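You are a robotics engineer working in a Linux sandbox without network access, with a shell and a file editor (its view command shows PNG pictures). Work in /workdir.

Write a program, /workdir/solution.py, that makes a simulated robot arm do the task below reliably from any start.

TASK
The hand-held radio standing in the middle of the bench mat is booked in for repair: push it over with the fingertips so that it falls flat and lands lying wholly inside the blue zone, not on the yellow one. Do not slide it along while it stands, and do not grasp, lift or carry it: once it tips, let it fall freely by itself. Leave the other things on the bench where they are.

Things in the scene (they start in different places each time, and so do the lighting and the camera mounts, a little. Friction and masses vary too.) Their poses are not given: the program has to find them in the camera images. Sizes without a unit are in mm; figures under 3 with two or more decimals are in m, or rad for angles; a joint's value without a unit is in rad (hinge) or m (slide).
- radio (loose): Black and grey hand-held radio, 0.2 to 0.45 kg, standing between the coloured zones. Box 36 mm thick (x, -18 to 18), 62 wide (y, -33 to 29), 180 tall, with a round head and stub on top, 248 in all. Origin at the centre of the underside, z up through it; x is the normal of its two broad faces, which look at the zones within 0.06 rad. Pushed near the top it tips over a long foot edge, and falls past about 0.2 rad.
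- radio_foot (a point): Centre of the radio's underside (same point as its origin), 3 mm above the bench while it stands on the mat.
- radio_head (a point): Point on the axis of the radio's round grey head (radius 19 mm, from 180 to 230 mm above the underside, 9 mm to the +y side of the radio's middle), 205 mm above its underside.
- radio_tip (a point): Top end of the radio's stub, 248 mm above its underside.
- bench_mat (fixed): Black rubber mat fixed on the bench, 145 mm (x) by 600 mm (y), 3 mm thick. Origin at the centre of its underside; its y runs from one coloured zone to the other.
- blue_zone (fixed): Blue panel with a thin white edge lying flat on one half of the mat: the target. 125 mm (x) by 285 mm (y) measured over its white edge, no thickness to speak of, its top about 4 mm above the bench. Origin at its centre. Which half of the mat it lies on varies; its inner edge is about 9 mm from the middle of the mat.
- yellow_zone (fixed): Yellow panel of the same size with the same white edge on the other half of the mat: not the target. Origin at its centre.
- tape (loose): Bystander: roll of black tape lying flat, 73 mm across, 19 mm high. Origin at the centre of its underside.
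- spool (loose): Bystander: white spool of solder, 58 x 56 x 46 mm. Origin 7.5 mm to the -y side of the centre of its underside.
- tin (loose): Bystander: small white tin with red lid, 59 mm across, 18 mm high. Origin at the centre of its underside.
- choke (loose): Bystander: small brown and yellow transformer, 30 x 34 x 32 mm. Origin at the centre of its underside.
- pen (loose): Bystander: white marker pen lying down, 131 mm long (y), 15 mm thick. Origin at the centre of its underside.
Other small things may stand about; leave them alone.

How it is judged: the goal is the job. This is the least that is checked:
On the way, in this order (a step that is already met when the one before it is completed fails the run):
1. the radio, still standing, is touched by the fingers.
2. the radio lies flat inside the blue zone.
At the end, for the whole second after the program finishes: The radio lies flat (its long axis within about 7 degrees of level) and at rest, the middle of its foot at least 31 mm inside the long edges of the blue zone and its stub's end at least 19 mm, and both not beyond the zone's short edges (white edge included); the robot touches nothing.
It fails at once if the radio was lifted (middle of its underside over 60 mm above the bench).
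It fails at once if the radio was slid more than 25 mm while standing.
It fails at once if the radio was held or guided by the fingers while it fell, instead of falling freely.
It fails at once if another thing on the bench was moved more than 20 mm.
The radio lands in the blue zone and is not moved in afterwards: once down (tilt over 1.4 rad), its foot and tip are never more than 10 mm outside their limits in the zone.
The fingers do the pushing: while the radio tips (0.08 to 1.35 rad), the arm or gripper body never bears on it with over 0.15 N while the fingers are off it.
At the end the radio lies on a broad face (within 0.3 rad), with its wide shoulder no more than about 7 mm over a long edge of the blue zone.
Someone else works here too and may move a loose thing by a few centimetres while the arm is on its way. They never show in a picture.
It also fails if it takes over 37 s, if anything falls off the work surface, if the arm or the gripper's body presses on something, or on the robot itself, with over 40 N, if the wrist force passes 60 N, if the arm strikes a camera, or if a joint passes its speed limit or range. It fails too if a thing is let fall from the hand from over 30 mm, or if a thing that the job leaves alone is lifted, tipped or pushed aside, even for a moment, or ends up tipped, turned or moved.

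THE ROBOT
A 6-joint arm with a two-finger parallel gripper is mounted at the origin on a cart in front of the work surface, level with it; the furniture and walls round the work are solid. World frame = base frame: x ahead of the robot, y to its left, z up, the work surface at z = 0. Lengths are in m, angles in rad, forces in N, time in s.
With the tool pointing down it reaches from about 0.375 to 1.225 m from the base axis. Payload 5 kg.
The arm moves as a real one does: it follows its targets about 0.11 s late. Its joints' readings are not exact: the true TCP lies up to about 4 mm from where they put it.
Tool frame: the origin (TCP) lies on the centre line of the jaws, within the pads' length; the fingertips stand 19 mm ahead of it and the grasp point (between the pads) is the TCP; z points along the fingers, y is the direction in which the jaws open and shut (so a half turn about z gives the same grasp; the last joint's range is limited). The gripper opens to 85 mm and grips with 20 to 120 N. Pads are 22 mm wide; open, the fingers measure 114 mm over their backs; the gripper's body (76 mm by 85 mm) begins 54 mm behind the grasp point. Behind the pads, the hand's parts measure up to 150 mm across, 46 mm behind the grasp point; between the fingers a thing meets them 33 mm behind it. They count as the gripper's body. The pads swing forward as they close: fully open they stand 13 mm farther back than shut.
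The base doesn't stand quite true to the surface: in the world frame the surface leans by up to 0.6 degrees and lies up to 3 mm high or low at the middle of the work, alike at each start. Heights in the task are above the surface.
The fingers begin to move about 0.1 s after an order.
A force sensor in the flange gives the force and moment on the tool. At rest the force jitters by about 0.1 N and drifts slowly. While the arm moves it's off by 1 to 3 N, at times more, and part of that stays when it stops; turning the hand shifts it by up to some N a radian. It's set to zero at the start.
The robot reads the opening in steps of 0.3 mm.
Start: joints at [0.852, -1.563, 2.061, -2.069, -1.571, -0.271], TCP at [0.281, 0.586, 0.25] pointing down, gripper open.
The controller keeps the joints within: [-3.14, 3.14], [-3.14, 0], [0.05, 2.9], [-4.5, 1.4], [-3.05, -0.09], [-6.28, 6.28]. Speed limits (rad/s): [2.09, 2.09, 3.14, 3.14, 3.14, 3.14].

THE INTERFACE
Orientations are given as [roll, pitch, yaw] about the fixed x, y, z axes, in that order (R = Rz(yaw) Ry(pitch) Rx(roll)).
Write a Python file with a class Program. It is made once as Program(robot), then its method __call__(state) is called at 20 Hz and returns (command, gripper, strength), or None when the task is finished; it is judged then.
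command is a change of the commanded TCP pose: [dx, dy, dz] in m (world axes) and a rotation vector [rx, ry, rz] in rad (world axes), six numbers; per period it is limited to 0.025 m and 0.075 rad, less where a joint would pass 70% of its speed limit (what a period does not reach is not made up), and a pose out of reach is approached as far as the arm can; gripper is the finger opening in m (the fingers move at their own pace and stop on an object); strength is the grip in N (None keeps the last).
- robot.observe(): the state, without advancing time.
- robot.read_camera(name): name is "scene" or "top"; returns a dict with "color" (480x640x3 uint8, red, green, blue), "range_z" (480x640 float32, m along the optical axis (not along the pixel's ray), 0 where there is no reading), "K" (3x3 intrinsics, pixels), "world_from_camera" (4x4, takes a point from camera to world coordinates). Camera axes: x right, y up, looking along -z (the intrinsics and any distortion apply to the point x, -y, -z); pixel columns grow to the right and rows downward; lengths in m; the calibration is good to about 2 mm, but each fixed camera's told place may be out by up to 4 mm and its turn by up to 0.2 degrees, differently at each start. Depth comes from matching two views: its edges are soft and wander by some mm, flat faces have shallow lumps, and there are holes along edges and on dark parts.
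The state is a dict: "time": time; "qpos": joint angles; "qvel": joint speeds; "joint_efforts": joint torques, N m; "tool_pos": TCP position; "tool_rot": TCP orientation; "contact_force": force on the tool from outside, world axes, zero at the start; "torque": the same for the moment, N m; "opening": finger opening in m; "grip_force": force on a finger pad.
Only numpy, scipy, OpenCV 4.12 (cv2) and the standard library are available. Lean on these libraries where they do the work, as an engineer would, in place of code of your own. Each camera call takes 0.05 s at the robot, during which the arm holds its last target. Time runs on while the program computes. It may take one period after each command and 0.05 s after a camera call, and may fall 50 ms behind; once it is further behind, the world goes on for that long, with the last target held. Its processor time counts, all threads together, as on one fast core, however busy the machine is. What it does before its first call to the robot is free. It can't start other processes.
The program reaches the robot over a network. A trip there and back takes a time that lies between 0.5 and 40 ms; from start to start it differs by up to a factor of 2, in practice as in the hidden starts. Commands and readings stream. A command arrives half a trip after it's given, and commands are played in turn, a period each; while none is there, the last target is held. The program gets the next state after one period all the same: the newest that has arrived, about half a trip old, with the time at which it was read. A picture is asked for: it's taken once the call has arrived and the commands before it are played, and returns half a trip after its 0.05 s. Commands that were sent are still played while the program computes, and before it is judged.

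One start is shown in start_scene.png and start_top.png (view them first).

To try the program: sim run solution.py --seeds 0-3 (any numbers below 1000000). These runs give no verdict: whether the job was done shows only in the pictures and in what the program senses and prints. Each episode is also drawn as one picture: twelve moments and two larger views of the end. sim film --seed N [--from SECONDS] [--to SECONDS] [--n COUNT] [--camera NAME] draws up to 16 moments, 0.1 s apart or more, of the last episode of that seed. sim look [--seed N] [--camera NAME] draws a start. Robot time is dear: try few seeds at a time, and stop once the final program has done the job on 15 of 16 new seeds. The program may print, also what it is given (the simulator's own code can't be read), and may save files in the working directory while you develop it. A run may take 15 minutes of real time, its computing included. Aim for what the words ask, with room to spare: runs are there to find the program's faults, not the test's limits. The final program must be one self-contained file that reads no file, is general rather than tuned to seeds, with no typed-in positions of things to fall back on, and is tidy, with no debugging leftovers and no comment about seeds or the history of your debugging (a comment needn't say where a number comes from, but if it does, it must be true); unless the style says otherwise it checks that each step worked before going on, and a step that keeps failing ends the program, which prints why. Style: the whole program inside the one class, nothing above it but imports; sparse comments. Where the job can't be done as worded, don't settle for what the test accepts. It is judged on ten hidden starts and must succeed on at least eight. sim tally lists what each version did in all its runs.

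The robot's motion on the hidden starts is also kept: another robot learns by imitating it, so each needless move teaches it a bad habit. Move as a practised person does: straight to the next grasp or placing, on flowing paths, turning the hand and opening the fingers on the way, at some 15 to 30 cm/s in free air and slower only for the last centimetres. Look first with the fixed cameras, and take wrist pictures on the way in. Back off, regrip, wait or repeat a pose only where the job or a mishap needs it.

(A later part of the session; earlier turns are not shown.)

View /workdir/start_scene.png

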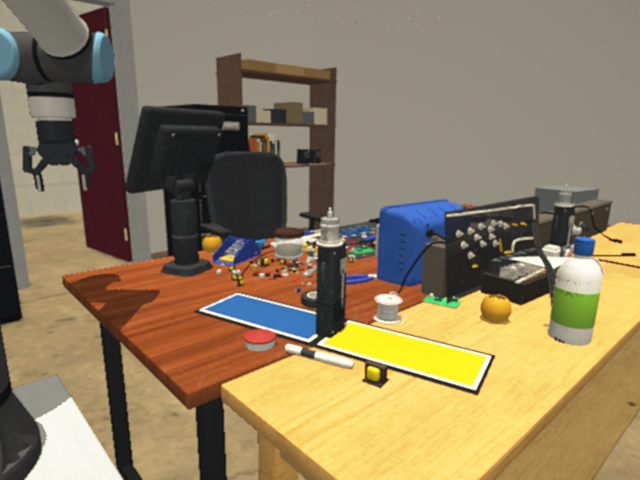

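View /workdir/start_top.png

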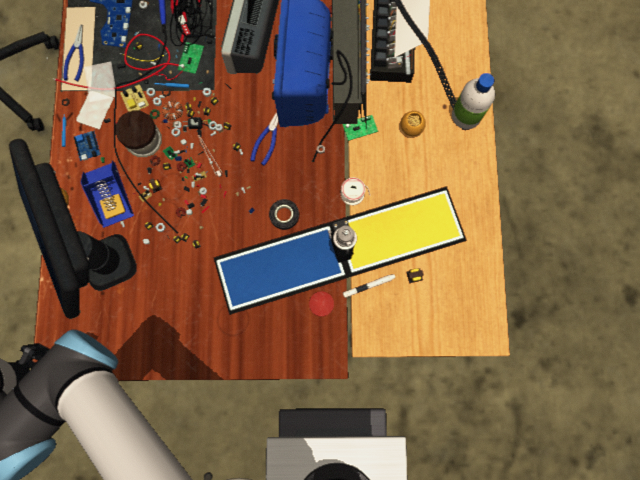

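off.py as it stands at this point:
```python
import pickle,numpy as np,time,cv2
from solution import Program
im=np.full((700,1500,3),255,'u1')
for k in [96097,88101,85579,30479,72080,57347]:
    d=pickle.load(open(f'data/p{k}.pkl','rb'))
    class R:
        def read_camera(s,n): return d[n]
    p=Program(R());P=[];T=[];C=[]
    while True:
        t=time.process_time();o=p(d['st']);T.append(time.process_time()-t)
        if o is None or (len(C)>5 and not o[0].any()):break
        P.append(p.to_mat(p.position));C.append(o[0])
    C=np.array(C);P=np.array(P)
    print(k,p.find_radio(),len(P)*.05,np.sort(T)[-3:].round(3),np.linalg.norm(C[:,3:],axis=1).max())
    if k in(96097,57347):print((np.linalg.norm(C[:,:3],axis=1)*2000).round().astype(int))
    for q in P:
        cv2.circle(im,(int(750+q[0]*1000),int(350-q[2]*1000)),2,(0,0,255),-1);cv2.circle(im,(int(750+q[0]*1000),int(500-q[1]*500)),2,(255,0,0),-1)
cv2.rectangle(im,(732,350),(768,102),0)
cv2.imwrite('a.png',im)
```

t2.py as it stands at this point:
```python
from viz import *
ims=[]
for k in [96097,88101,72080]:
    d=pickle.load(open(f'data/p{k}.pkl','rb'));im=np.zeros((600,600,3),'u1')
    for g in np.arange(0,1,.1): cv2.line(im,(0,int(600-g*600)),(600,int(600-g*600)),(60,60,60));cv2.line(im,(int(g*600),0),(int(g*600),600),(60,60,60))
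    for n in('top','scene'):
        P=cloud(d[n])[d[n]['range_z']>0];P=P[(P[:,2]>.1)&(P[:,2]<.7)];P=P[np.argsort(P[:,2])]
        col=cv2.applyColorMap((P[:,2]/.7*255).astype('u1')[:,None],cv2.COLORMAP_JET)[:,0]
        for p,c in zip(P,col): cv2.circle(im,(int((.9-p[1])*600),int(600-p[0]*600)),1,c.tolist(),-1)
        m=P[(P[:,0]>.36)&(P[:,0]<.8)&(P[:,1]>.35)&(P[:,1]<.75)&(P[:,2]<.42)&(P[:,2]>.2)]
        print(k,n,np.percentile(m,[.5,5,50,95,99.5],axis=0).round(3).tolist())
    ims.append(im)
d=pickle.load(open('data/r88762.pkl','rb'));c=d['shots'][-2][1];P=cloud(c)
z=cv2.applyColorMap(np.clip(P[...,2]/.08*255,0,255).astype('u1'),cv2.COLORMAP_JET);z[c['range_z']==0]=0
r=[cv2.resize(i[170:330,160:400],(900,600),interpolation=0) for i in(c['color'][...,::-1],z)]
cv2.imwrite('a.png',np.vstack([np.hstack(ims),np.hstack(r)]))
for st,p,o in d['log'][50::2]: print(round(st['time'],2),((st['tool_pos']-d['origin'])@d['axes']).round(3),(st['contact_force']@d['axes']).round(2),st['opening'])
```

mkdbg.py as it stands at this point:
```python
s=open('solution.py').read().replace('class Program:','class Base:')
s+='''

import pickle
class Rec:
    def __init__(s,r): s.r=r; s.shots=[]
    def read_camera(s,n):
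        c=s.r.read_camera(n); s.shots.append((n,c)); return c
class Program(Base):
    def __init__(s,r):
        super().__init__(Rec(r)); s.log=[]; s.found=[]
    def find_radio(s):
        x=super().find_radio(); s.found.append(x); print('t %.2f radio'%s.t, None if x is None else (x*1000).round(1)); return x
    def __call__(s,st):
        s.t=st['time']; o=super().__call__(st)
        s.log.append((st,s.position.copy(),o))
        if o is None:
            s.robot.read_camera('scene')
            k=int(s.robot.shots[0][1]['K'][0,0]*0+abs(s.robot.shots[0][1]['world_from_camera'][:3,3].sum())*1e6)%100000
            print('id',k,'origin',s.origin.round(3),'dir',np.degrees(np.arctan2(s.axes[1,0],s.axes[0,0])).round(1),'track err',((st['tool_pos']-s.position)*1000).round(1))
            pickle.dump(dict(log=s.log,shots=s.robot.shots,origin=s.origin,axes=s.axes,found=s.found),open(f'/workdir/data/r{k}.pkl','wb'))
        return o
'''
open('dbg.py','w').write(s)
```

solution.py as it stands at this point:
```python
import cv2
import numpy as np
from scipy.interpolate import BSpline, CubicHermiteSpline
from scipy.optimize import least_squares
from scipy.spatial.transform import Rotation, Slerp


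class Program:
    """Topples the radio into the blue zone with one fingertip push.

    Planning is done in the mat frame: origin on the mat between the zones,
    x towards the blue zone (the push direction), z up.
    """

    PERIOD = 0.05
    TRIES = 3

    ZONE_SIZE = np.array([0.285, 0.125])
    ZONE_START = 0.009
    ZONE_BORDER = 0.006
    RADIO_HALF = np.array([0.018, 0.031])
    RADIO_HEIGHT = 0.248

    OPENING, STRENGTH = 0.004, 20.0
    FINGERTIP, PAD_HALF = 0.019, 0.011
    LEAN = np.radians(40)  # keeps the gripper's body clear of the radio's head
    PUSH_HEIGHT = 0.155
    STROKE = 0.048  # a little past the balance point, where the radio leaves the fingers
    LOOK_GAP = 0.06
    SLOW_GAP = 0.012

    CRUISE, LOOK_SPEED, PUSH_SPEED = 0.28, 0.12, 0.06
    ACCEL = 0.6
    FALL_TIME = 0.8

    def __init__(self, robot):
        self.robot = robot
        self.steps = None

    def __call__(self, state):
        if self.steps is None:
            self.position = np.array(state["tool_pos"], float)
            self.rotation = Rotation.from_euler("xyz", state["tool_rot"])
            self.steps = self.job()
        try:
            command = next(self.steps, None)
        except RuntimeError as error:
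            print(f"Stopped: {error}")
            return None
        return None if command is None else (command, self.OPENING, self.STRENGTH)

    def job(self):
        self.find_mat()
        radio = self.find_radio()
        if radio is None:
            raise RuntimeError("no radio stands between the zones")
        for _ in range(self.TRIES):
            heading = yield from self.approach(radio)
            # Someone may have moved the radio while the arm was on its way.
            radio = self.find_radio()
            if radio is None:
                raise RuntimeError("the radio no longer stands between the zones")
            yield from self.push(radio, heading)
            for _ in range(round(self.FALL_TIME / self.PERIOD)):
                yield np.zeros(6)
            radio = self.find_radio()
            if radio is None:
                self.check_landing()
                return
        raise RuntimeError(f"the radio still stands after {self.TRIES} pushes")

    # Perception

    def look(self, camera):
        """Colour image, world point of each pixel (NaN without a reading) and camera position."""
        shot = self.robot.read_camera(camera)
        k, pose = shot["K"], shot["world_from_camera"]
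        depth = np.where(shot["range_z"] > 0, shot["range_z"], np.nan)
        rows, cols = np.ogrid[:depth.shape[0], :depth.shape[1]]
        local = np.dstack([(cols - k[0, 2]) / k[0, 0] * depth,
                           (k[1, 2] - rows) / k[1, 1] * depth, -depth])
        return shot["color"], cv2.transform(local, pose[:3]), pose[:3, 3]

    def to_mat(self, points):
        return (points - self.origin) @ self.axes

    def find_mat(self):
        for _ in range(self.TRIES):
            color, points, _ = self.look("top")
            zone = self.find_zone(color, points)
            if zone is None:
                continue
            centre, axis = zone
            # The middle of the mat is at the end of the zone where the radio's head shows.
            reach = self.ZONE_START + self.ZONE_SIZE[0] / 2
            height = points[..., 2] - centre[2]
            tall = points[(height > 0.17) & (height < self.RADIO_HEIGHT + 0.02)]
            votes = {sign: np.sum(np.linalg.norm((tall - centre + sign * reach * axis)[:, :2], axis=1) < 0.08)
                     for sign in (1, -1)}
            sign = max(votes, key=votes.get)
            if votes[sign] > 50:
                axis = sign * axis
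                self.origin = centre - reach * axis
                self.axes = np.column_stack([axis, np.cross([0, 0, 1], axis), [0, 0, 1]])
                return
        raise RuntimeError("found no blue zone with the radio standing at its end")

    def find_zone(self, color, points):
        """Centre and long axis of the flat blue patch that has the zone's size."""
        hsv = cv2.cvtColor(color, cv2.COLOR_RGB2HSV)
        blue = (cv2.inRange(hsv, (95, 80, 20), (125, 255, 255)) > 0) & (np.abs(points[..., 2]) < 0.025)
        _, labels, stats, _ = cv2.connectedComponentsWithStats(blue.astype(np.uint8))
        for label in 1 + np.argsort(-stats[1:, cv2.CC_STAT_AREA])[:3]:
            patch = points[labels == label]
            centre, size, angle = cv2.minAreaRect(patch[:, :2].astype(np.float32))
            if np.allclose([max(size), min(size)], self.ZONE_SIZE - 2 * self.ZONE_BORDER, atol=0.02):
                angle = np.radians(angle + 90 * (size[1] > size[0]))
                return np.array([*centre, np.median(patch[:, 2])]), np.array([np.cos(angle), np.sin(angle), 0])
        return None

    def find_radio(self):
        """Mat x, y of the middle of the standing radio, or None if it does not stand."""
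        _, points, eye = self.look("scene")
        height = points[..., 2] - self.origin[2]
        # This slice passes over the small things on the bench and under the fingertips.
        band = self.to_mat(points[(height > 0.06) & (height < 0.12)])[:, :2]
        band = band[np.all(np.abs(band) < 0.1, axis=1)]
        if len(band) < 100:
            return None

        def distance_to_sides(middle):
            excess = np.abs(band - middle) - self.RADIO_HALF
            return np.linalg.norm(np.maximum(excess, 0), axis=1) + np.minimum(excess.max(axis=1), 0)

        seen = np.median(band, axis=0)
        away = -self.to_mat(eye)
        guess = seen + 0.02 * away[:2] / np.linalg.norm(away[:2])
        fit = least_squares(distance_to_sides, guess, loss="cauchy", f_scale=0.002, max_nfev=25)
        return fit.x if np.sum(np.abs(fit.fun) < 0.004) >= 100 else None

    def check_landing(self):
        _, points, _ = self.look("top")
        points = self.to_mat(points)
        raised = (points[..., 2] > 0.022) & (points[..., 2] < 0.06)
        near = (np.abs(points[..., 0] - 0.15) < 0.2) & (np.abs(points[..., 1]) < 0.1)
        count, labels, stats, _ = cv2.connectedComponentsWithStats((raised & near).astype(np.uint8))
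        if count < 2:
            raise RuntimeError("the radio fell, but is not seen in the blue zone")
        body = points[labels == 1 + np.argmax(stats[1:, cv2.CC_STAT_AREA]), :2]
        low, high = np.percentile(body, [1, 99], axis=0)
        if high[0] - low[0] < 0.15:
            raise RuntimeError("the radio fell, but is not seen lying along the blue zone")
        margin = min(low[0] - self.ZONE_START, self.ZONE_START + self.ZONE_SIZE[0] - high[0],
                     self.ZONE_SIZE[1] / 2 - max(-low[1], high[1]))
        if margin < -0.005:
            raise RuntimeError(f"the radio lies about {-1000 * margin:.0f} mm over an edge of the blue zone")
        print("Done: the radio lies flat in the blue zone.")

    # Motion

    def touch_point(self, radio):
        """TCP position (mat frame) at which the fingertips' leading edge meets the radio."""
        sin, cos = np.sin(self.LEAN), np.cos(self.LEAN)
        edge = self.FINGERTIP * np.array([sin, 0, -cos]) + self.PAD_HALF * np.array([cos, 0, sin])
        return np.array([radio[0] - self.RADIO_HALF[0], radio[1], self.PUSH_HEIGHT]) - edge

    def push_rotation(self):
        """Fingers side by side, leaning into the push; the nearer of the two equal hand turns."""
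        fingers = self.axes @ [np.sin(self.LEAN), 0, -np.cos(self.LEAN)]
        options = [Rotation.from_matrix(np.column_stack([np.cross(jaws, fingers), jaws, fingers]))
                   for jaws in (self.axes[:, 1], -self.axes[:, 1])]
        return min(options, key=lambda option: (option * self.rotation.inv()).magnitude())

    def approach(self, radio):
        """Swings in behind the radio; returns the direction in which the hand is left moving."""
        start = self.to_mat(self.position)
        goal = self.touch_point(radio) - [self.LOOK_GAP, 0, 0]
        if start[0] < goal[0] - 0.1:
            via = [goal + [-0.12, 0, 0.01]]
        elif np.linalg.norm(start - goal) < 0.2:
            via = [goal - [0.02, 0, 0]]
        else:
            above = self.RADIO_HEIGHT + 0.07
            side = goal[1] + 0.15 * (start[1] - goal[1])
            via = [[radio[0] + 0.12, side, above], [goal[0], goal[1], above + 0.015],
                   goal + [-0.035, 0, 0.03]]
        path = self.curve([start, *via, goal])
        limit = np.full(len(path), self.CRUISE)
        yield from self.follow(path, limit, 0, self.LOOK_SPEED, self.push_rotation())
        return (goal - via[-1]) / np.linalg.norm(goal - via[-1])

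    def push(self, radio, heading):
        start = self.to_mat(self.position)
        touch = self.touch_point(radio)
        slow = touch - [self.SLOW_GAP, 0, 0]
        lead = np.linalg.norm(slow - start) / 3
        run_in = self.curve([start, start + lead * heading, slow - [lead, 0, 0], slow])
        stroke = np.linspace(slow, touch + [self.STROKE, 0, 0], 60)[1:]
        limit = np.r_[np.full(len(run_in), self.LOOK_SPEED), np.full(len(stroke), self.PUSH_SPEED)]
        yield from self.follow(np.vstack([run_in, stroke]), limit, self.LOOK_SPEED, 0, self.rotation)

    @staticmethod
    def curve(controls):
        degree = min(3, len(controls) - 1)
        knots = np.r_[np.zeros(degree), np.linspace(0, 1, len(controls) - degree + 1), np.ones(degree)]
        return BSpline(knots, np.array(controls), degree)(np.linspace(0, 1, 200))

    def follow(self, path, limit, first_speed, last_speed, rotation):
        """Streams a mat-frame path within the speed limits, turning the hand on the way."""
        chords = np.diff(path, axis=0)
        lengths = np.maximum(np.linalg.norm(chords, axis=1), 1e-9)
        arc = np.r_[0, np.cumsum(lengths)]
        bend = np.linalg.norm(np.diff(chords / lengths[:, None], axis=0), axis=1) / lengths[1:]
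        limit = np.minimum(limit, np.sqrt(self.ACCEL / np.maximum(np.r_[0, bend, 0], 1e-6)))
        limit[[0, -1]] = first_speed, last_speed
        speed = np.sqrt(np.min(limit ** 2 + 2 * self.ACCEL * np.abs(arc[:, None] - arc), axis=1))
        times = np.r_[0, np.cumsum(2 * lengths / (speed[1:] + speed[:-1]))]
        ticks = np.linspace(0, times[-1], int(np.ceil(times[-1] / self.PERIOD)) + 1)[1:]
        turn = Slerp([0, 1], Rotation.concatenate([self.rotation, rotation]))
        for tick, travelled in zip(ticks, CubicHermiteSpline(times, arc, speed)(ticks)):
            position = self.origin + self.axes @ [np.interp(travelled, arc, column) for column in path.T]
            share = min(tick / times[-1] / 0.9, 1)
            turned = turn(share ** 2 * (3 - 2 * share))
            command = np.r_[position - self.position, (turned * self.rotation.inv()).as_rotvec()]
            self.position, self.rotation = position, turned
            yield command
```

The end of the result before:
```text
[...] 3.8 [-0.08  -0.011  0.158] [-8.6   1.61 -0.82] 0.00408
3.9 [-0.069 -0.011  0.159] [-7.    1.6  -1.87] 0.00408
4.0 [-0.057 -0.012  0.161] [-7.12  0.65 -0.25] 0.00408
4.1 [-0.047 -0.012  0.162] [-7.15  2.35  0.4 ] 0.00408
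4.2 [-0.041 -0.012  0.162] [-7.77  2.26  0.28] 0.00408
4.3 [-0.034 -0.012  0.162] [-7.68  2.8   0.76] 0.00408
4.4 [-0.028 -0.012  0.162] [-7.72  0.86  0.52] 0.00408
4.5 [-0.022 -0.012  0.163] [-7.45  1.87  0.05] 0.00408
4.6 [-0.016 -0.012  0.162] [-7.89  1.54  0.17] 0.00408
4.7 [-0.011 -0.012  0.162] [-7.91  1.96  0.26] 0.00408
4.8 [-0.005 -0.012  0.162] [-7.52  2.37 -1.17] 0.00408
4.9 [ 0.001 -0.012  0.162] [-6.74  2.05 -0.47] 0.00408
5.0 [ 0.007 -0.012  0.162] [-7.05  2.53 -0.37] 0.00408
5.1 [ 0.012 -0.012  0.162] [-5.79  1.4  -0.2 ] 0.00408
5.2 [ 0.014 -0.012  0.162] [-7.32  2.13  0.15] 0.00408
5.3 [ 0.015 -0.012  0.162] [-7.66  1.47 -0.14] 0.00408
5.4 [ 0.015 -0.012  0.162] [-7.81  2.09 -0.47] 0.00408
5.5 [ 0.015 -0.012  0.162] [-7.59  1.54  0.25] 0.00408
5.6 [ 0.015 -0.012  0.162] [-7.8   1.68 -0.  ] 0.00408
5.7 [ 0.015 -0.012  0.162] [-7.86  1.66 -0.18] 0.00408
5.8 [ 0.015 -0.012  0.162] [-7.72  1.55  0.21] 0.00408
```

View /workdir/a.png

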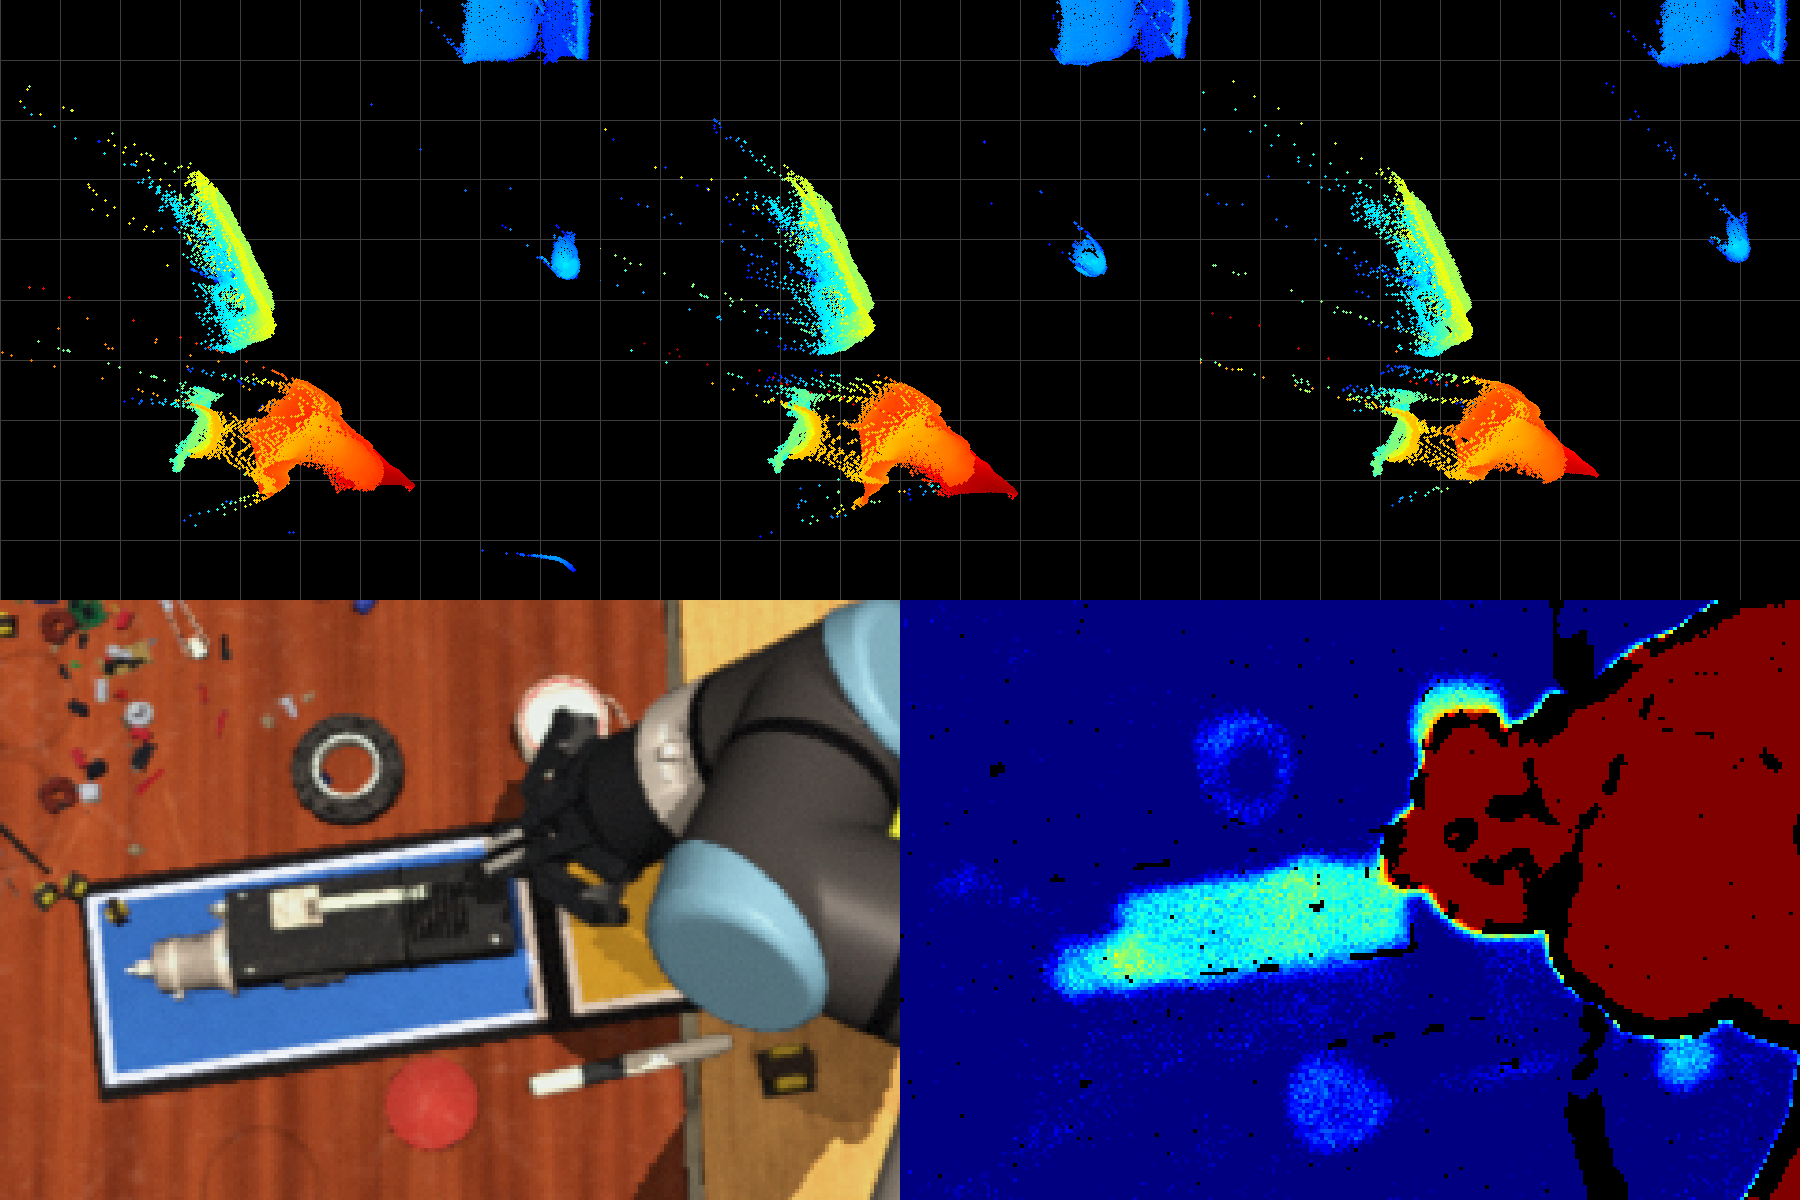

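```bash
cd /workdir; cat > solution.py <<'E'
import cv2
import numpy as np
from scipy.interpolate import BSpline, CubicHermiteSpline
from scipy.optimize import least_squares
from scipy.spatial import cKDTree
from scipy.spatial.transform import Rotation, Slerp


class Program:
    """Topples the radio into the blue zone with one fingertip push.

    Planning is done in the mat frame: origin on the mat between the zones,
    x towards the blue zone (the push direction), z up.
    """

    PERIOD = 0.05
    TRIES = 3

    ZONE_SIZE = np.array([0.285, 0.125])
    ZONE_START = 0.009
    ZONE_BORDER = 0.006
    RADIO_HALF = np.array([0.018, 0.031])
    RADIO_HEIGHT = 0.248

    OPENING, STRENGTH = 0.004, 20.0
    FINGERTIP, PAD_HALF = 0.019, 0.011
    # Spheres round the hand and wrist: (distance behind the TCP, radius).
    HAND = ((0.0, 0.05), (0.07, 0.075), (0.15, 0.06), (0.22, 0.06), (0.29, 0.085))
    CLEARANCE = 0.04

    LEAN = np.radians(32)  # keeps the gripper's body clear of the radio's head
    PUSH_HEIGHT = 0.155
    STROKE = 0.048  # a little past the balance point, where the radio leaves the fingers
    LOOK_GAP, SLOW_GAP = 0.06, 0.012
    CRUISE, LOOK_SPEED, PUSH_SPEED = 0.28, 0.12, 0.06
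    ACCEL = 0.6
    FALL_TIME = 0.7

    def __init__(self, robot):
        self.robot = robot
        self.steps = None

    def __call__(self, state):
        if self.steps is None:
            self.position = np.array(state["tool_pos"], float)
            self.rotation = Rotation.from_euler("xyz", state["tool_rot"])
            self.steps = self.job()
        try:
            command = next(self.steps, None)
        except RuntimeError as error:
            print(f"Stopped: {error}")
            return None
        return None if command is None else (command, self.OPENING, self.STRENGTH)

    def job(self):
        self.find_mat()
        scene = self.look("scene")
        self.find_obstacles(scene)
        radio = self.find_radio(scene)
        if radio is None:
            raise RuntimeError("no radio stands between the zones")
        for _ in range(self.TRIES):
            heading = yield from self.approach(radio)
            # Someone may have moved the radio while the arm was on its way.
            radio = self.find_radio(self.look("scene"))
            if radio is None:
                raise RuntimeError("the radio no longer stands between the zones")
            yield from self.push(radio, heading)
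            for _ in range(round(self.FALL_TIME / self.PERIOD)):
                yield np.zeros(6)
            radio = self.find_radio(self.look("scene"))
            if radio is None:
                self.check_landing(self.look("top"))
                return
        raise RuntimeError(f"the radio still stands after {self.TRIES} pushes")

    # Perception

    def look(self, camera):
        """A picture, with the world point of each pixel added (NaN without a reading)."""
        shot = self.robot.read_camera(camera)
        k = shot["K"]
        depth = np.where(shot["range_z"] > 0, shot["range_z"], np.nan)
        rows, cols = np.ogrid[:depth.shape[0], :depth.shape[1]]
        local = np.dstack([(cols - k[0, 2]) / k[0, 0] * depth, (k[1, 2] - rows) / k[1, 1] * depth, -depth])
        return {**shot, "points": cv2.transform(local, shot["world_from_camera"][:3])}

    def to_mat(self, points):
        return (points - self.origin) @ self.axes

    def find_mat(self):
        for _ in range(self.TRIES):
            shot = self.look("top")
            zone = self.find_zone(shot)
            if zone is None:
                continue
            centre, axis = zone
            # The middle of the mat is at that end of the zone where the radio's head shows.
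            reach = self.ZONE_START + self.ZONE_SIZE[0] / 2
            height = shot["points"][..., 2] - centre[2]
            tall = shot["points"][(height > 0.17) & (height < self.RADIO_HEIGHT + 0.02)]
            for forward in (axis, -axis):
                origin = centre - reach * forward
                if np.sum(np.linalg.norm((tall - origin)[:, :2], axis=1) < 0.07) > 100:
                    self.origin = origin
                    self.axes = np.column_stack([forward, np.cross([0, 0, 1], forward), [0, 0, 1]])
                    return
        raise RuntimeError("found no blue zone with the radio standing at its end")

    def find_zone(self, shot):
        """Centre and long axis of the flat blue patch that has the zone's size."""
        points = shot["points"]
        hsv = cv2.cvtColor(shot["color"], cv2.COLOR_RGB2HSV)
        blue = (cv2.inRange(hsv, (95, 80, 20), (125, 255, 255)) > 0) & (np.abs(points[..., 2]) < 0.025)
        _, labels, stats, _ = cv2.connectedComponentsWithStats(blue.astype(np.uint8))
        for label in 1 + np.argsort(-stats[1:, cv2.CC_STAT_AREA])[:3]:
            patch = points[labels == label]
            centre, size, angle = cv2.minAreaRect(patch[:, :2].astype(np.float32))
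            if np.allclose([max(size), min(size)], self.ZONE_SIZE - 2 * self.ZONE_BORDER, atol=0.02):
                angle = np.radians(angle + 90 * (size[1] > size[0]))
                return np.array([*centre, np.median(patch[:, 2])]), np.array([np.cos(angle), np.sin(angle), 0])
        return None

    def find_obstacles(self, shot):
        """Tall things on the bench, without the radio, the robot and the smear along depth edges."""
        spread = cv2.morphologyEx(shot["range_z"], cv2.MORPH_GRADIENT, np.ones((3, 3), np.uint8))
        points = shot["points"][::2, ::2][spread[::2, ::2] < 0.03]
        wrist_level = self.position[2] + self.HAND[-1][0] - self.HAND[-1][1]
        points = points[(points[:, 2] > 0.08) & (points[:, 2] < wrist_level)]
        for centre, radius in ((self.origin, 0.12), (self.position, 0.1), (np.zeros(3), 0.35)):
            points = points[np.linalg.norm((points - centre)[:, :2], axis=1) > radius]
        self.obstacles = cKDTree(points)

    def find_radio(self, shot):
        """Mat x, y of the middle of the standing radio, or None if it does not stand."""
        height = shot["points"][..., 2] - self.origin[2]
        # This slice passes over the small things on the bench and under the fingertips.
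        band = self.to_mat(shot["points"][(height > 0.06) & (height < 0.12)])[:, :2]
        band = band[np.all(np.abs(band) < 0.1, axis=1)]
        if len(band) < 100:
            return None

        def distance_to_sides(middle):
            excess = np.abs(band - middle) - self.RADIO_HALF
            return np.linalg.norm(np.maximum(excess, 0), axis=1) + np.minimum(excess.max(axis=1), 0)

        eye = self.to_mat(shot["world_from_camera"][:3, 3])[:2]
        guess = np.median(band, axis=0) - 0.02 * eye / np.linalg.norm(eye)
        fit = least_squares(distance_to_sides, guess, loss="cauchy", f_scale=0.002, max_nfev=25)
        return fit.x if np.sum(np.abs(fit.fun) < 0.004) >= 100 else None

    def check_landing(self, shot):
        points = self.to_mat(shot["points"])
        half = self.ZONE_SIZE / 2
        offset = np.abs(points[..., :2] - [self.ZONE_START + half[0], 0])
        arm = cv2.dilate((points[..., 2] > 0.07).astype(np.uint8), np.ones((11, 11), np.uint8)) > 0
        raised = (points[..., 2] > 0.022) & np.all(offset < half + 0.03, axis=-1) & ~arm
        raised = cv2.morphologyEx(raised.astype(np.uint8), cv2.MORPH_OPEN, np.ones((5, 5), np.uint8))
        count, labels, stats, _ = cv2.connectedComponentsWithStats(raised)
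        if count < 2:
            raise RuntimeError("the radio fell, but is not seen in the blue zone")
        body = labels == 1 + np.argmax(stats[1:, cv2.CC_STAT_AREA])
        if np.ptp(points[body, 0]) < self.RADIO_HEIGHT / 2:
            raise RuntimeError("the radio fell, but is not seen lying along the blue zone")
        overhang = np.max(np.percentile(offset[body], 99, axis=0) - half)
        if overhang > 0.003:
            raise RuntimeError(f"the radio lies about {1000 * overhang:.0f} mm over an edge of the blue zone")
        print("Done: the radio lies flat in the blue zone.")

    # Motion

    def touch_point(self, radio):
        """TCP position (mat frame) at which the fingertips' leading edge meets the radio."""
        sin, cos = np.sin(self.LEAN), np.cos(self.LEAN)
        edge = self.FINGERTIP * np.array([sin, 0, -cos]) + self.PAD_HALF * np.array([cos, 0, sin])
        return np.array([radio[0] - self.RADIO_HALF[0], radio[1], self.PUSH_HEIGHT]) - edge

    def push_rotation(self):
        """Fingers side by side, leaning into the push; the nearer of the two equal hand turns."""
        fingers = self.axes @ [np.sin(self.LEAN), 0, -np.cos(self.LEAN)]
        options = [Rotation.from_matrix(np.column_stack([np.cross(jaws, fingers), jaws, fingers]))
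                   for jaws in (self.axes[:, 1], -self.axes[:, 1])]
        return min(options, key=lambda option: (option * self.rotation.inv()).magnitude())

    def approach(self, radio):
        """Swings in behind the radio; returns the direction in which the hand is left moving."""
        start = self.to_mat(self.position)
        goal = self.touch_point(radio) - [self.LOOK_GAP, 0, 0]
        rotation = self.push_rotation()
        if np.linalg.norm(start - goal) < 0.2:
            via = [goal - [0.02, 0, 0]]
        elif start[0] < goal[0]:
            via = [goal + [-0.07, 0, 0.01]]
        else:
            above = self.RADIO_HEIGHT + 0.07
            side = goal[1] + 0.15 * (start[1] - goal[1])
            via = [[radio[0] + 0.12, side, above], [goal[0], goal[1], above + 0.015], goal + [-0.035, 0, 0.03]]
        path = self.clear_path(start, np.array([*via, goal]), rotation)
        yield from self.follow(path, np.full(len(path), self.CRUISE), 0, self.LOOK_SPEED, rotation)
        return (goal - via[-1]) / np.linalg.norm(goal - via[-1])

    def clear_path(self, start, controls, rotation):
        """The curve that clears the obstacles with the least bend towards the robot's base."""
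        bend = start + 0.4 * (controls[0] - start)
        inward = (self.to_mat(np.zeros(3)) - bend) * [1, 1, 0]
        paths = [self.curve([start, bend + share * inward, *controls]) for share in np.linspace(0, 0.35, 15)]
        gaps = np.array([self.clearance(path, rotation) for path in paths])
        if gaps.max() < 0.01:
            raise RuntimeError("found no free path to the radio")
        return paths[np.argmax(gaps >= min(self.CLEARANCE, gaps.max() - 0.003))]

    def clearance(self, path, rotation):
        arc = self.arc_length(path)
        tcp = self.origin + path[::5] @ self.axes.T
        fingers = self.turn(rotation, arc[::5] / arc[-1]).apply([0, 0, 1])
        return min(self.obstacles.query(tcp - behind * fingers, distance_upper_bound=0.15)[0].min() - radius
                   for behind, radius in self.HAND)

    def push(self, radio, heading):
        start = self.to_mat(self.position)
        touch = self.touch_point(radio)
        slow = touch - [self.SLOW_GAP, 0, 0]
        lead = np.linalg.norm(slow - start) / 3
        run_in = self.curve([start, start + lead * heading, slow - [lead, 0, 0], slow])
        stroke = np.linspace(slow, touch + [self.STROKE, 0, 0], 60)[1:]
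        limit = np.r_[np.full(len(run_in), self.LOOK_SPEED), np.full(len(stroke), self.PUSH_SPEED)]
        yield from self.follow(np.vstack([run_in, stroke]), limit, self.LOOK_SPEED, 0, self.rotation)

    @staticmethod
    def curve(controls):
        knots = np.r_[0, 0, 0, np.linspace(0, 1, len(controls) - 2), 1, 1, 1]
        return BSpline(knots, np.array(controls), 3)(np.linspace(0, 1, 201))

    @staticmethod
    def arc_length(path):
        return np.r_[0, np.cumsum(np.maximum(np.linalg.norm(np.diff(path, axis=0), axis=1), 1e-9))]

    def turn(self, rotation, share):
        """Hand orientations, eased from the present one, at these shares of a path."""
        eased = np.clip(share ** 2 * (3 - 2 * share), 0, 1)
        return Slerp([0, 1], Rotation.concatenate([self.rotation, rotation]))(eased)

    def follow(self, path, limit, first_speed, last_speed, rotation):
        """Streams a mat-frame path within the speed limits, turning the hand on the way."""
        arc = self.arc_length(path)
        tangents = np.gradient(path, arc, axis=0)
        curvature = np.linalg.norm(np.gradient(tangents, arc, axis=0), axis=1)
        limit = np.minimum(limit, np.sqrt(self.ACCEL / np.maximum(curvature, 1e-6)))
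        limit[[0, -1]] = first_speed, last_speed
        speed = np.sqrt(np.min(limit ** 2 + 2 * self.ACCEL * np.abs(arc[:, None] - arc), axis=1))
        times = np.r_[0, np.cumsum(2 * np.diff(arc) / (speed[1:] + speed[:-1]))]
        ticks = np.linspace(0, times[-1], int(np.ceil(times[-1] / self.PERIOD)) + 1)[1:]
        travelled = CubicHermiteSpline(times, arc, speed)(ticks)
        positions = self.origin + np.column_stack([np.interp(travelled, arc, axis) for axis in path.T]) @ self.axes.T
        rotations = self.turn(rotation, travelled / arc[-1])
        for index, position in enumerate(positions):
            command = np.r_[position - self.position, (rotations[index] * self.rotation.inv()).as_rotvec()]
            self.position, self.rotation = position, rotations[index]
            yield command
E
sed -i 's/def find_radio(s):/def find_radio(s,sh):/; s/super().find_radio()/super().find_radio(sh)/' mkdbg.py
cat > off.py <<'E'
import pickle,numpy as np,time,cv2,sys
from solution import Program
im=np.full((900,900,3),255,'u1')
px=lambda q:(int((.75-q[1])*900),int(900-q[0]*900))
for k in [96097,88101,85579,30479,72080,57347]:
  for flip in (0,1):
    d=pickle.load(open(f'data/p{k}.pkl','rb'))
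    class R:
        def read_camera(s,n): return d[n]
    class Q(Program):
        def find_mat(s):
            super().find_mat()
            if flip: s.axes=s.axes*[-1,-1,1]
        def clearance(s,*a):
            g=super().clearance(*a);G.append(g);return g
    G=[];p=Q(R());P=[];T=[];C=[];W=[]
    while True:
        t=time.process_time();o=p(d['st']);T.append(time.process_time()-t)
        if o is None or (len(C)>5 and not o[0].any()):break
        P.append(p.position);C.append(o[0]);W.append(p.position-.29*p.rotation.apply([0,0,1]))
    C=np.array(C);P=np.array(P)
    print(k,p.axes[:2,0].round(2),len(P),np.sort(T)[-2:].round(3),np.linalg.norm(C[:,3:],axis=1).max().round(3),(np.array(G)*1000).round())
    for q in p.obstacles.data: cv2.circle(im,px(q),1,(0,0,0),-1)
    for q,w in zip(P,W):
        cv2.circle(im,px(q),2,(0,0,255) if p.axes[1,0]<0 else (0,160,0),-1)
        if p.axes[1,0]<0: cv2.circle(im,px(w),2,(255,0,0),-1)
cv2.imwrite('a.png',im)
d=pickle.load(open('data/r88762.pkl','rb'));p.origin,p.axes=d['origin'],d['axes'];d={'top':d['shots'][-2][1]};p.check_landing(p.look('top'))
E
python3 off.py
```

View /workdir/a.png

```text
96097 [ 0. -1.] 82 [0.014 0.064] 0.024 [-19. -13.  -7.  -3.  -0.   2.   6.   9.  12.  16.  20.  23.  27.  31.
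  35.]
96097 [-0.  1.] 104 [0.017 0.041] 0.016 [16. 22. 28. 33. 39. 43. 47. 51. 54. 58. 62. 66. 70. 72. 73.]
Stopped: found no free path to the radio
Traceback (most recent call last):
  File "/workdir/off.py", line 22, in <module>
    print(k,p.axes[:2,0].round(2),len(P),np.sort(T)[-2:].round(3),np.linalg.norm(C[:,3:],axis=1).max().round(3),(np.array(G)*1000).round())
                                                                                 ~^^^^^^
IndexError: too many indices for array: array is 1-dimensional, but 2 were indexed
```

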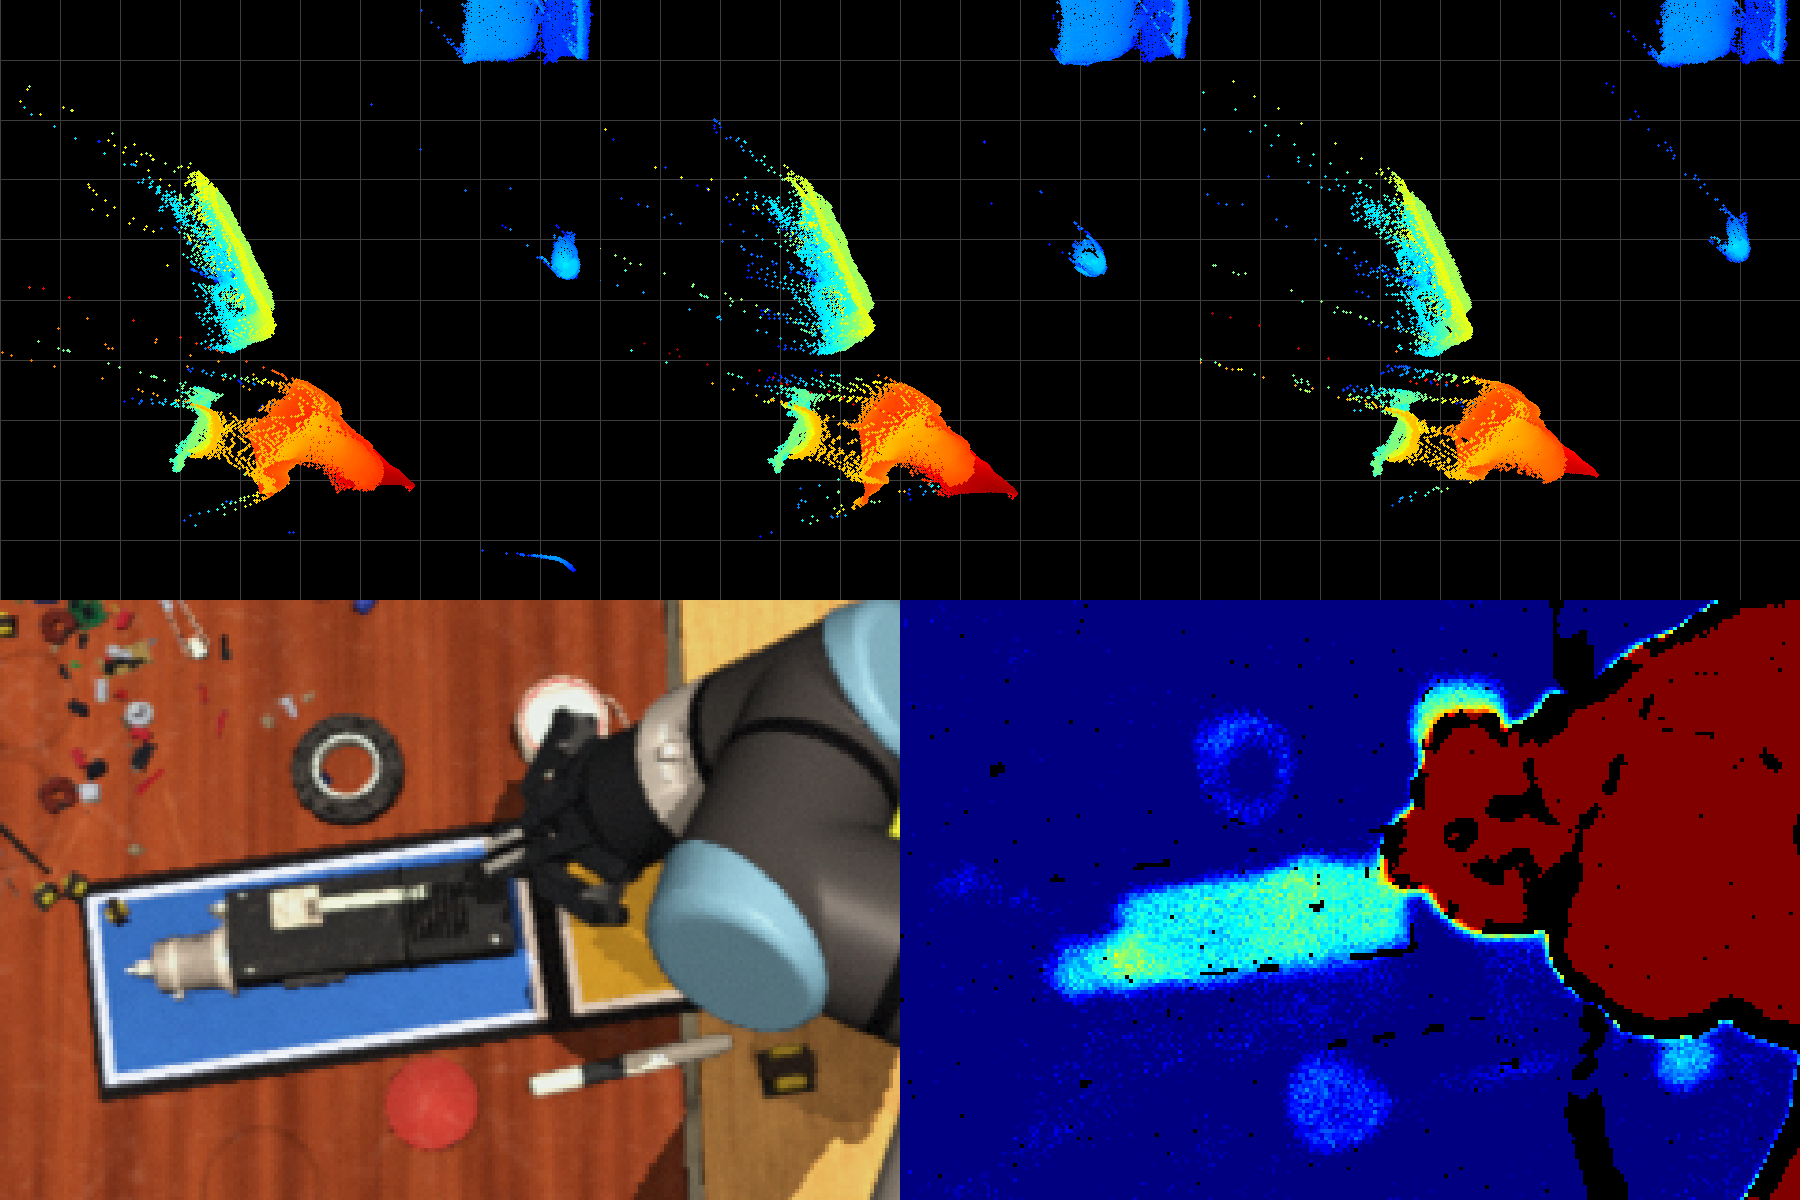

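```bash
cd /workdir; cat > fk.py <<'E'
import pickle,numpy as np
from scipy.optimize import least_squares
d=pickle.load(open('data/r88762.pkl','rb'))
def fk(q,x):
    T=np.diag([-1.,-1,1,1]);out=[]
    for t,dd,a,al in zip(q,[x[0],0,0,x[3],x[4],x[5]],[0,x[1],x[2],0,0,0],[np.pi/2,0,0,np.pi/2,-np.pi/2,0]):
        c,s,ca,sa=np.cos(t),np.sin(t),np.cos(al),np.sin(al)
        T=T@np.array([[c,-s*ca,s*sa,a*c],[s,c*ca,-c*sa,a*s],[0,sa,ca,dd],[0,0,0,1]]);out.append(T[:3,3])
    return out
r=least_squares(lambda x:np.ravel([fk(s['qpos'],x)[-1]-s['tool_pos'] for s,_,_ in d['log']]),[.18,-.61,-.57,.17,.12,.27])
print(r.x,abs(r.fun).max(),np.round(fk(d['log'][0][0]['qpos'],r.x),3))
E
python3 fk.py
sed -i 's/^    C=np.array(C);P=np.array(P)/    if not C: print(k,np.round(G,3));continue\n    C=np.array(C);P=np.array(P)/' off.py
python3 - <<'E'
s=open('/workdir/solution.py').read()
s=s.replace('''        """Hand orientations, eased from the present one, at these shares of a path."""
        eased = np.clip(share ** 2 * (3 - 2 * share), 0, 1)
''','''        """Hand orientations at these shares of a path; turning late keeps the wrist high for longer."""
        eased = np.clip(share ** 3 * (4 - 3 * share), 0, 1)
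''')
s=s.replace("via = [goal + [-0.07, 0, 0.01]]","via = [goal + [-0.06, 0, 0.025]]")
s=s.replace("np.radians(32)","np.radians(30)")
open('/workdir/solution.py','w').write(s)
E
python3 off.py
```

View /workdir/a.png

```text
[ 0.181   -0.613   -0.571    0.174    0.12     0.27095] 4.063416270128073e-12 [[0.    0.    0.181]
 [0.003 0.003 0.794]
 [0.333 0.381 0.521]
 [0.202 0.496 0.521]
 [0.281 0.586 0.521]
 [0.281 0.586 0.25 ]]
96097 [ 0. -1.] 81 [0.014 0.061] 0.027 [-5.  0.  6. 11. 16. 21. 26. 32. 36. 41. 45. 50. 54. 58. 61.]
96097 [-0.  1.] 104 [0.014 0.039] 0.018 [15. 21. 26. 32. 38. 43. 46. 50. 54. 58. 62. 66. 70. 72. 73.]
88101 [ 0.39 -0.92] 74 [0.015 0.046] 0.046 [-13. -11.  -9.  -7.  -5.  -2.  -0.   2.   5.   7.   9.  12.  14.  16.
  18.]
88101 [-0.39  0.92] 97 [0.015 0.037] 0.03 [-2.  5. 12. 19. 26. 33. 40. 46. 51. 57. 63. 67. 70. 74. 90.]
85579 [ 0.04 -1.  ] 80 [0.018 0.044] 0.029 [-2.  4.  9. 15. 20. 25. 30. 35. 39. 44. 48. 53. 56. 60. 64.]
85579 [-0.04  1.  ] 103 [0.013 0.036] 0.019 [15. 20. 26. 31. 37. 43. 48. 52. 56. 59. 63. 67. 70. 71. 73.]
30479 [ 0.24 -0.97] 79 [0.015 0.042] 0.036 [13. 18. 23. 27. 32. 37. 41. 45. 49. 53. 57. 60. 63. 66. 68.]
30479 [-0.24  0.97] 103 [0.015 0.04 ] 0.023 [20. 26. 31. 37. 43. 47. 51. 55. 58. 62. 66. 69. 70. 72. 74.]
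72080 [ 0.03 -1.  ] 80 [0.014 0.041] 0.029 [-21. -15.  -9.  -3.   2.   8.  13.  18.  23.  28.  33.  38.  43.  47.
  51.]
72080 [-0.03  1.  ] 102 [0.018 0.034] 0.019 [-5.  3. 10. 17. 24. 30. 36. 42. 45. 49. 53. 57. 61. 65. 67.]
57347 [-0.12  0.99] 99 [0.013 0.035] 0.022 [-5.  2.  9. 16. 24. 31. 39. 45. 51. 55. 59. 63. 67. 71. 73.]
57347 [ 0.12 -0.99] 77 [0.017 0.029] 0.034 [-27. -22. -16. -11.  -5.   0.   6.  12.  14.  16.  18.  20.  22.  25.
  27.]
Done: the radio lies flat in the blue zone.
```

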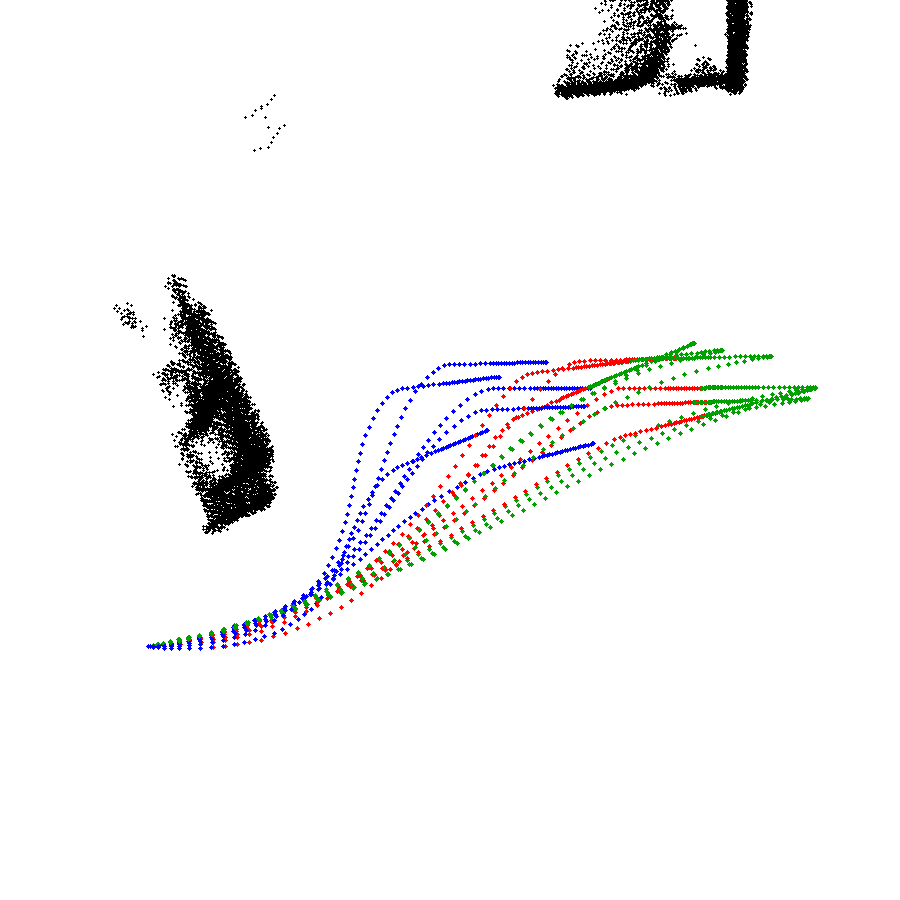

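```bash
cd /workdir; sed -i 's/(0.15, 0.06), (0.22, 0.06), (0.29, 0.085))/(0.14, 0.06), (0.2, 0.06), (0.27, 0.075))/; s/if gaps.max() < 0.01:/if gaps.max() < 0:/' solution.py
cat > ev.py <<'E'
import pickle,numpy as np,cv2,sys,re
ids=re.findall(r'seed (\d+):.*?id (\d+)',open(sys.argv[1]).read(),re.S)
out=[]
for seed,k in ids:
    d=pickle.load(open(f'data/r{k}.pkl','rb'));c=[s for n,s in d['shots'] if n=='top'][-1]
    S=1600;v,u=np.mgrid[:320,:620];q=np.dstack([u/S-.05,.1-v/S,np.full(u.shape,.02)])
    def rect(z):
        q[...,2]=z;w=q@d['axes'].T+d['origin'];T=c['world_from_camera'];l=(w-T[:3,3])@T[:3,:3];K=c['K']
        return cv2.remap(np.ascontiguousarray(c['color'][...,::-1]),(K[0,2]+K[0,0]*l[...,0]/-l[...,2]).astype('f4'),(K[1,2]+K[1,1]*l[...,1]/l[...,2]).astype('f4'),cv2.INTER_CUBIC)
    im=rect(.025);p=lambda x,y:(int((x+.05)*S),int((.1-y)*S))
    cv2.rectangle(im,p(.009,.0625),p(.294,-.0625),(0,0,255));cv2.putText(im,seed,(5,25),0,.9,(0,255,0),2)
    out.append(im)
while len(out)%3: out.append(out[0]*0)
cv2.imwrite('a.png',np.vstack([np.hstack(out[i:i+3]) for i in range(0,len(out),3)]))
E
python3 mkdbg.py; sim run dbg.py --seeds 0-4 | tee o1.txt; python3 ev.py o1.txt
```

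View /workdir/a.png

```text
seed 0: ran (6.46 s)
  peaks (forces smoothed over 0.04 s; joint_speed as a share of its limit): {'wrist_N': 1.81, 'joint_speed': 0.22}
  printed:
    t 0.00 radio [-1.8 -8.9]
    t 2.67 radio [-1.9 -9.3]
    t 4.95 radio None
    Done: the radio lies flat in the blue zone.
    id 98831 origin [ 0.578 -0.042  0.004] dir -89.8 track err [ 0.  0. -0.]
seed 1: ran (6.2 s)
  peaks (forces smoothed over 0.04 s; joint_speed as a share of its limit): {'wrist_N': 1.76, 'joint_speed': 0.32}
  printed:
    t 0.00 radio [5.1 9.3]
    t 2.35 radio [5.8 8.4]
    t 4.63 radio None
    Done: the radio lies flat in the blue zone.
    id 86746 origin [0.563 0.086 0.001] dir -67.2 track err [ 0. -0.  0.]
seed 2: ran (6.41 s)
  peaks (forces smoothed over 0.04 s; joint_speed as a share of its limit): {'wrist_N': 1.81, 'joint_speed': 0.22}
  printed:
    t 0.00 radio [-3.8  0.4]
    t 2.62 radio [-3.7  0.5]
    t 4.90 radio None
    Done: the radio lies flat in the blue zone.
    id 91801 origin [ 0.553 -0.037  0.002] dir -88.0 track err [0. 0. 0.]
seed 3: ran (6.42 s)
  peaks (forces smoothed over 0.04 s; joint_speed as a share of its limit): {'wrist_N': 1.78, 'joint_speed': 0.29}
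  printed:
    t 0.00 radio [-11.6   5.2]
    t 2.60 radio [-11.7   5.8]
    t 4.88 radio None
    Done: the radio lies flat in the blue zone.
    id 1907 origin [ 0.537 -0.052 -0.001] dir -75.9 track err [ 0. -0.  0.]
seed 4: ran (6.5 s)
  peaks (forces smoothed over 0.04 s; joint_speed as a share of its limit): {'wrist_N': 1.69, 'joint_speed': 0.22}
  printed:
    t 0.00 radio [-6.1  9.1]
    t 2.65 radio [-5.6  8.9]
    t 4.93 radio None
    Done: the radio lies flat in the blue zone.
    id 84459 origin [0.592 0.002 0.   ] dir -88.4 track err [ 0. -0.  0.]
seed 0 drawn, picture: /workdir/pics/film_13_0.png
seed 1 drawn, picture: /workdir/pics/film_13_1.png
seed 2 drawn, picture: /workdir/pics/film_13_2.png
seed 3 drawn, picture: /workdir/pics/film_13_3.png
seed 4 drawn, picture: /workdir/pics/film_13_4.png
5 run
```

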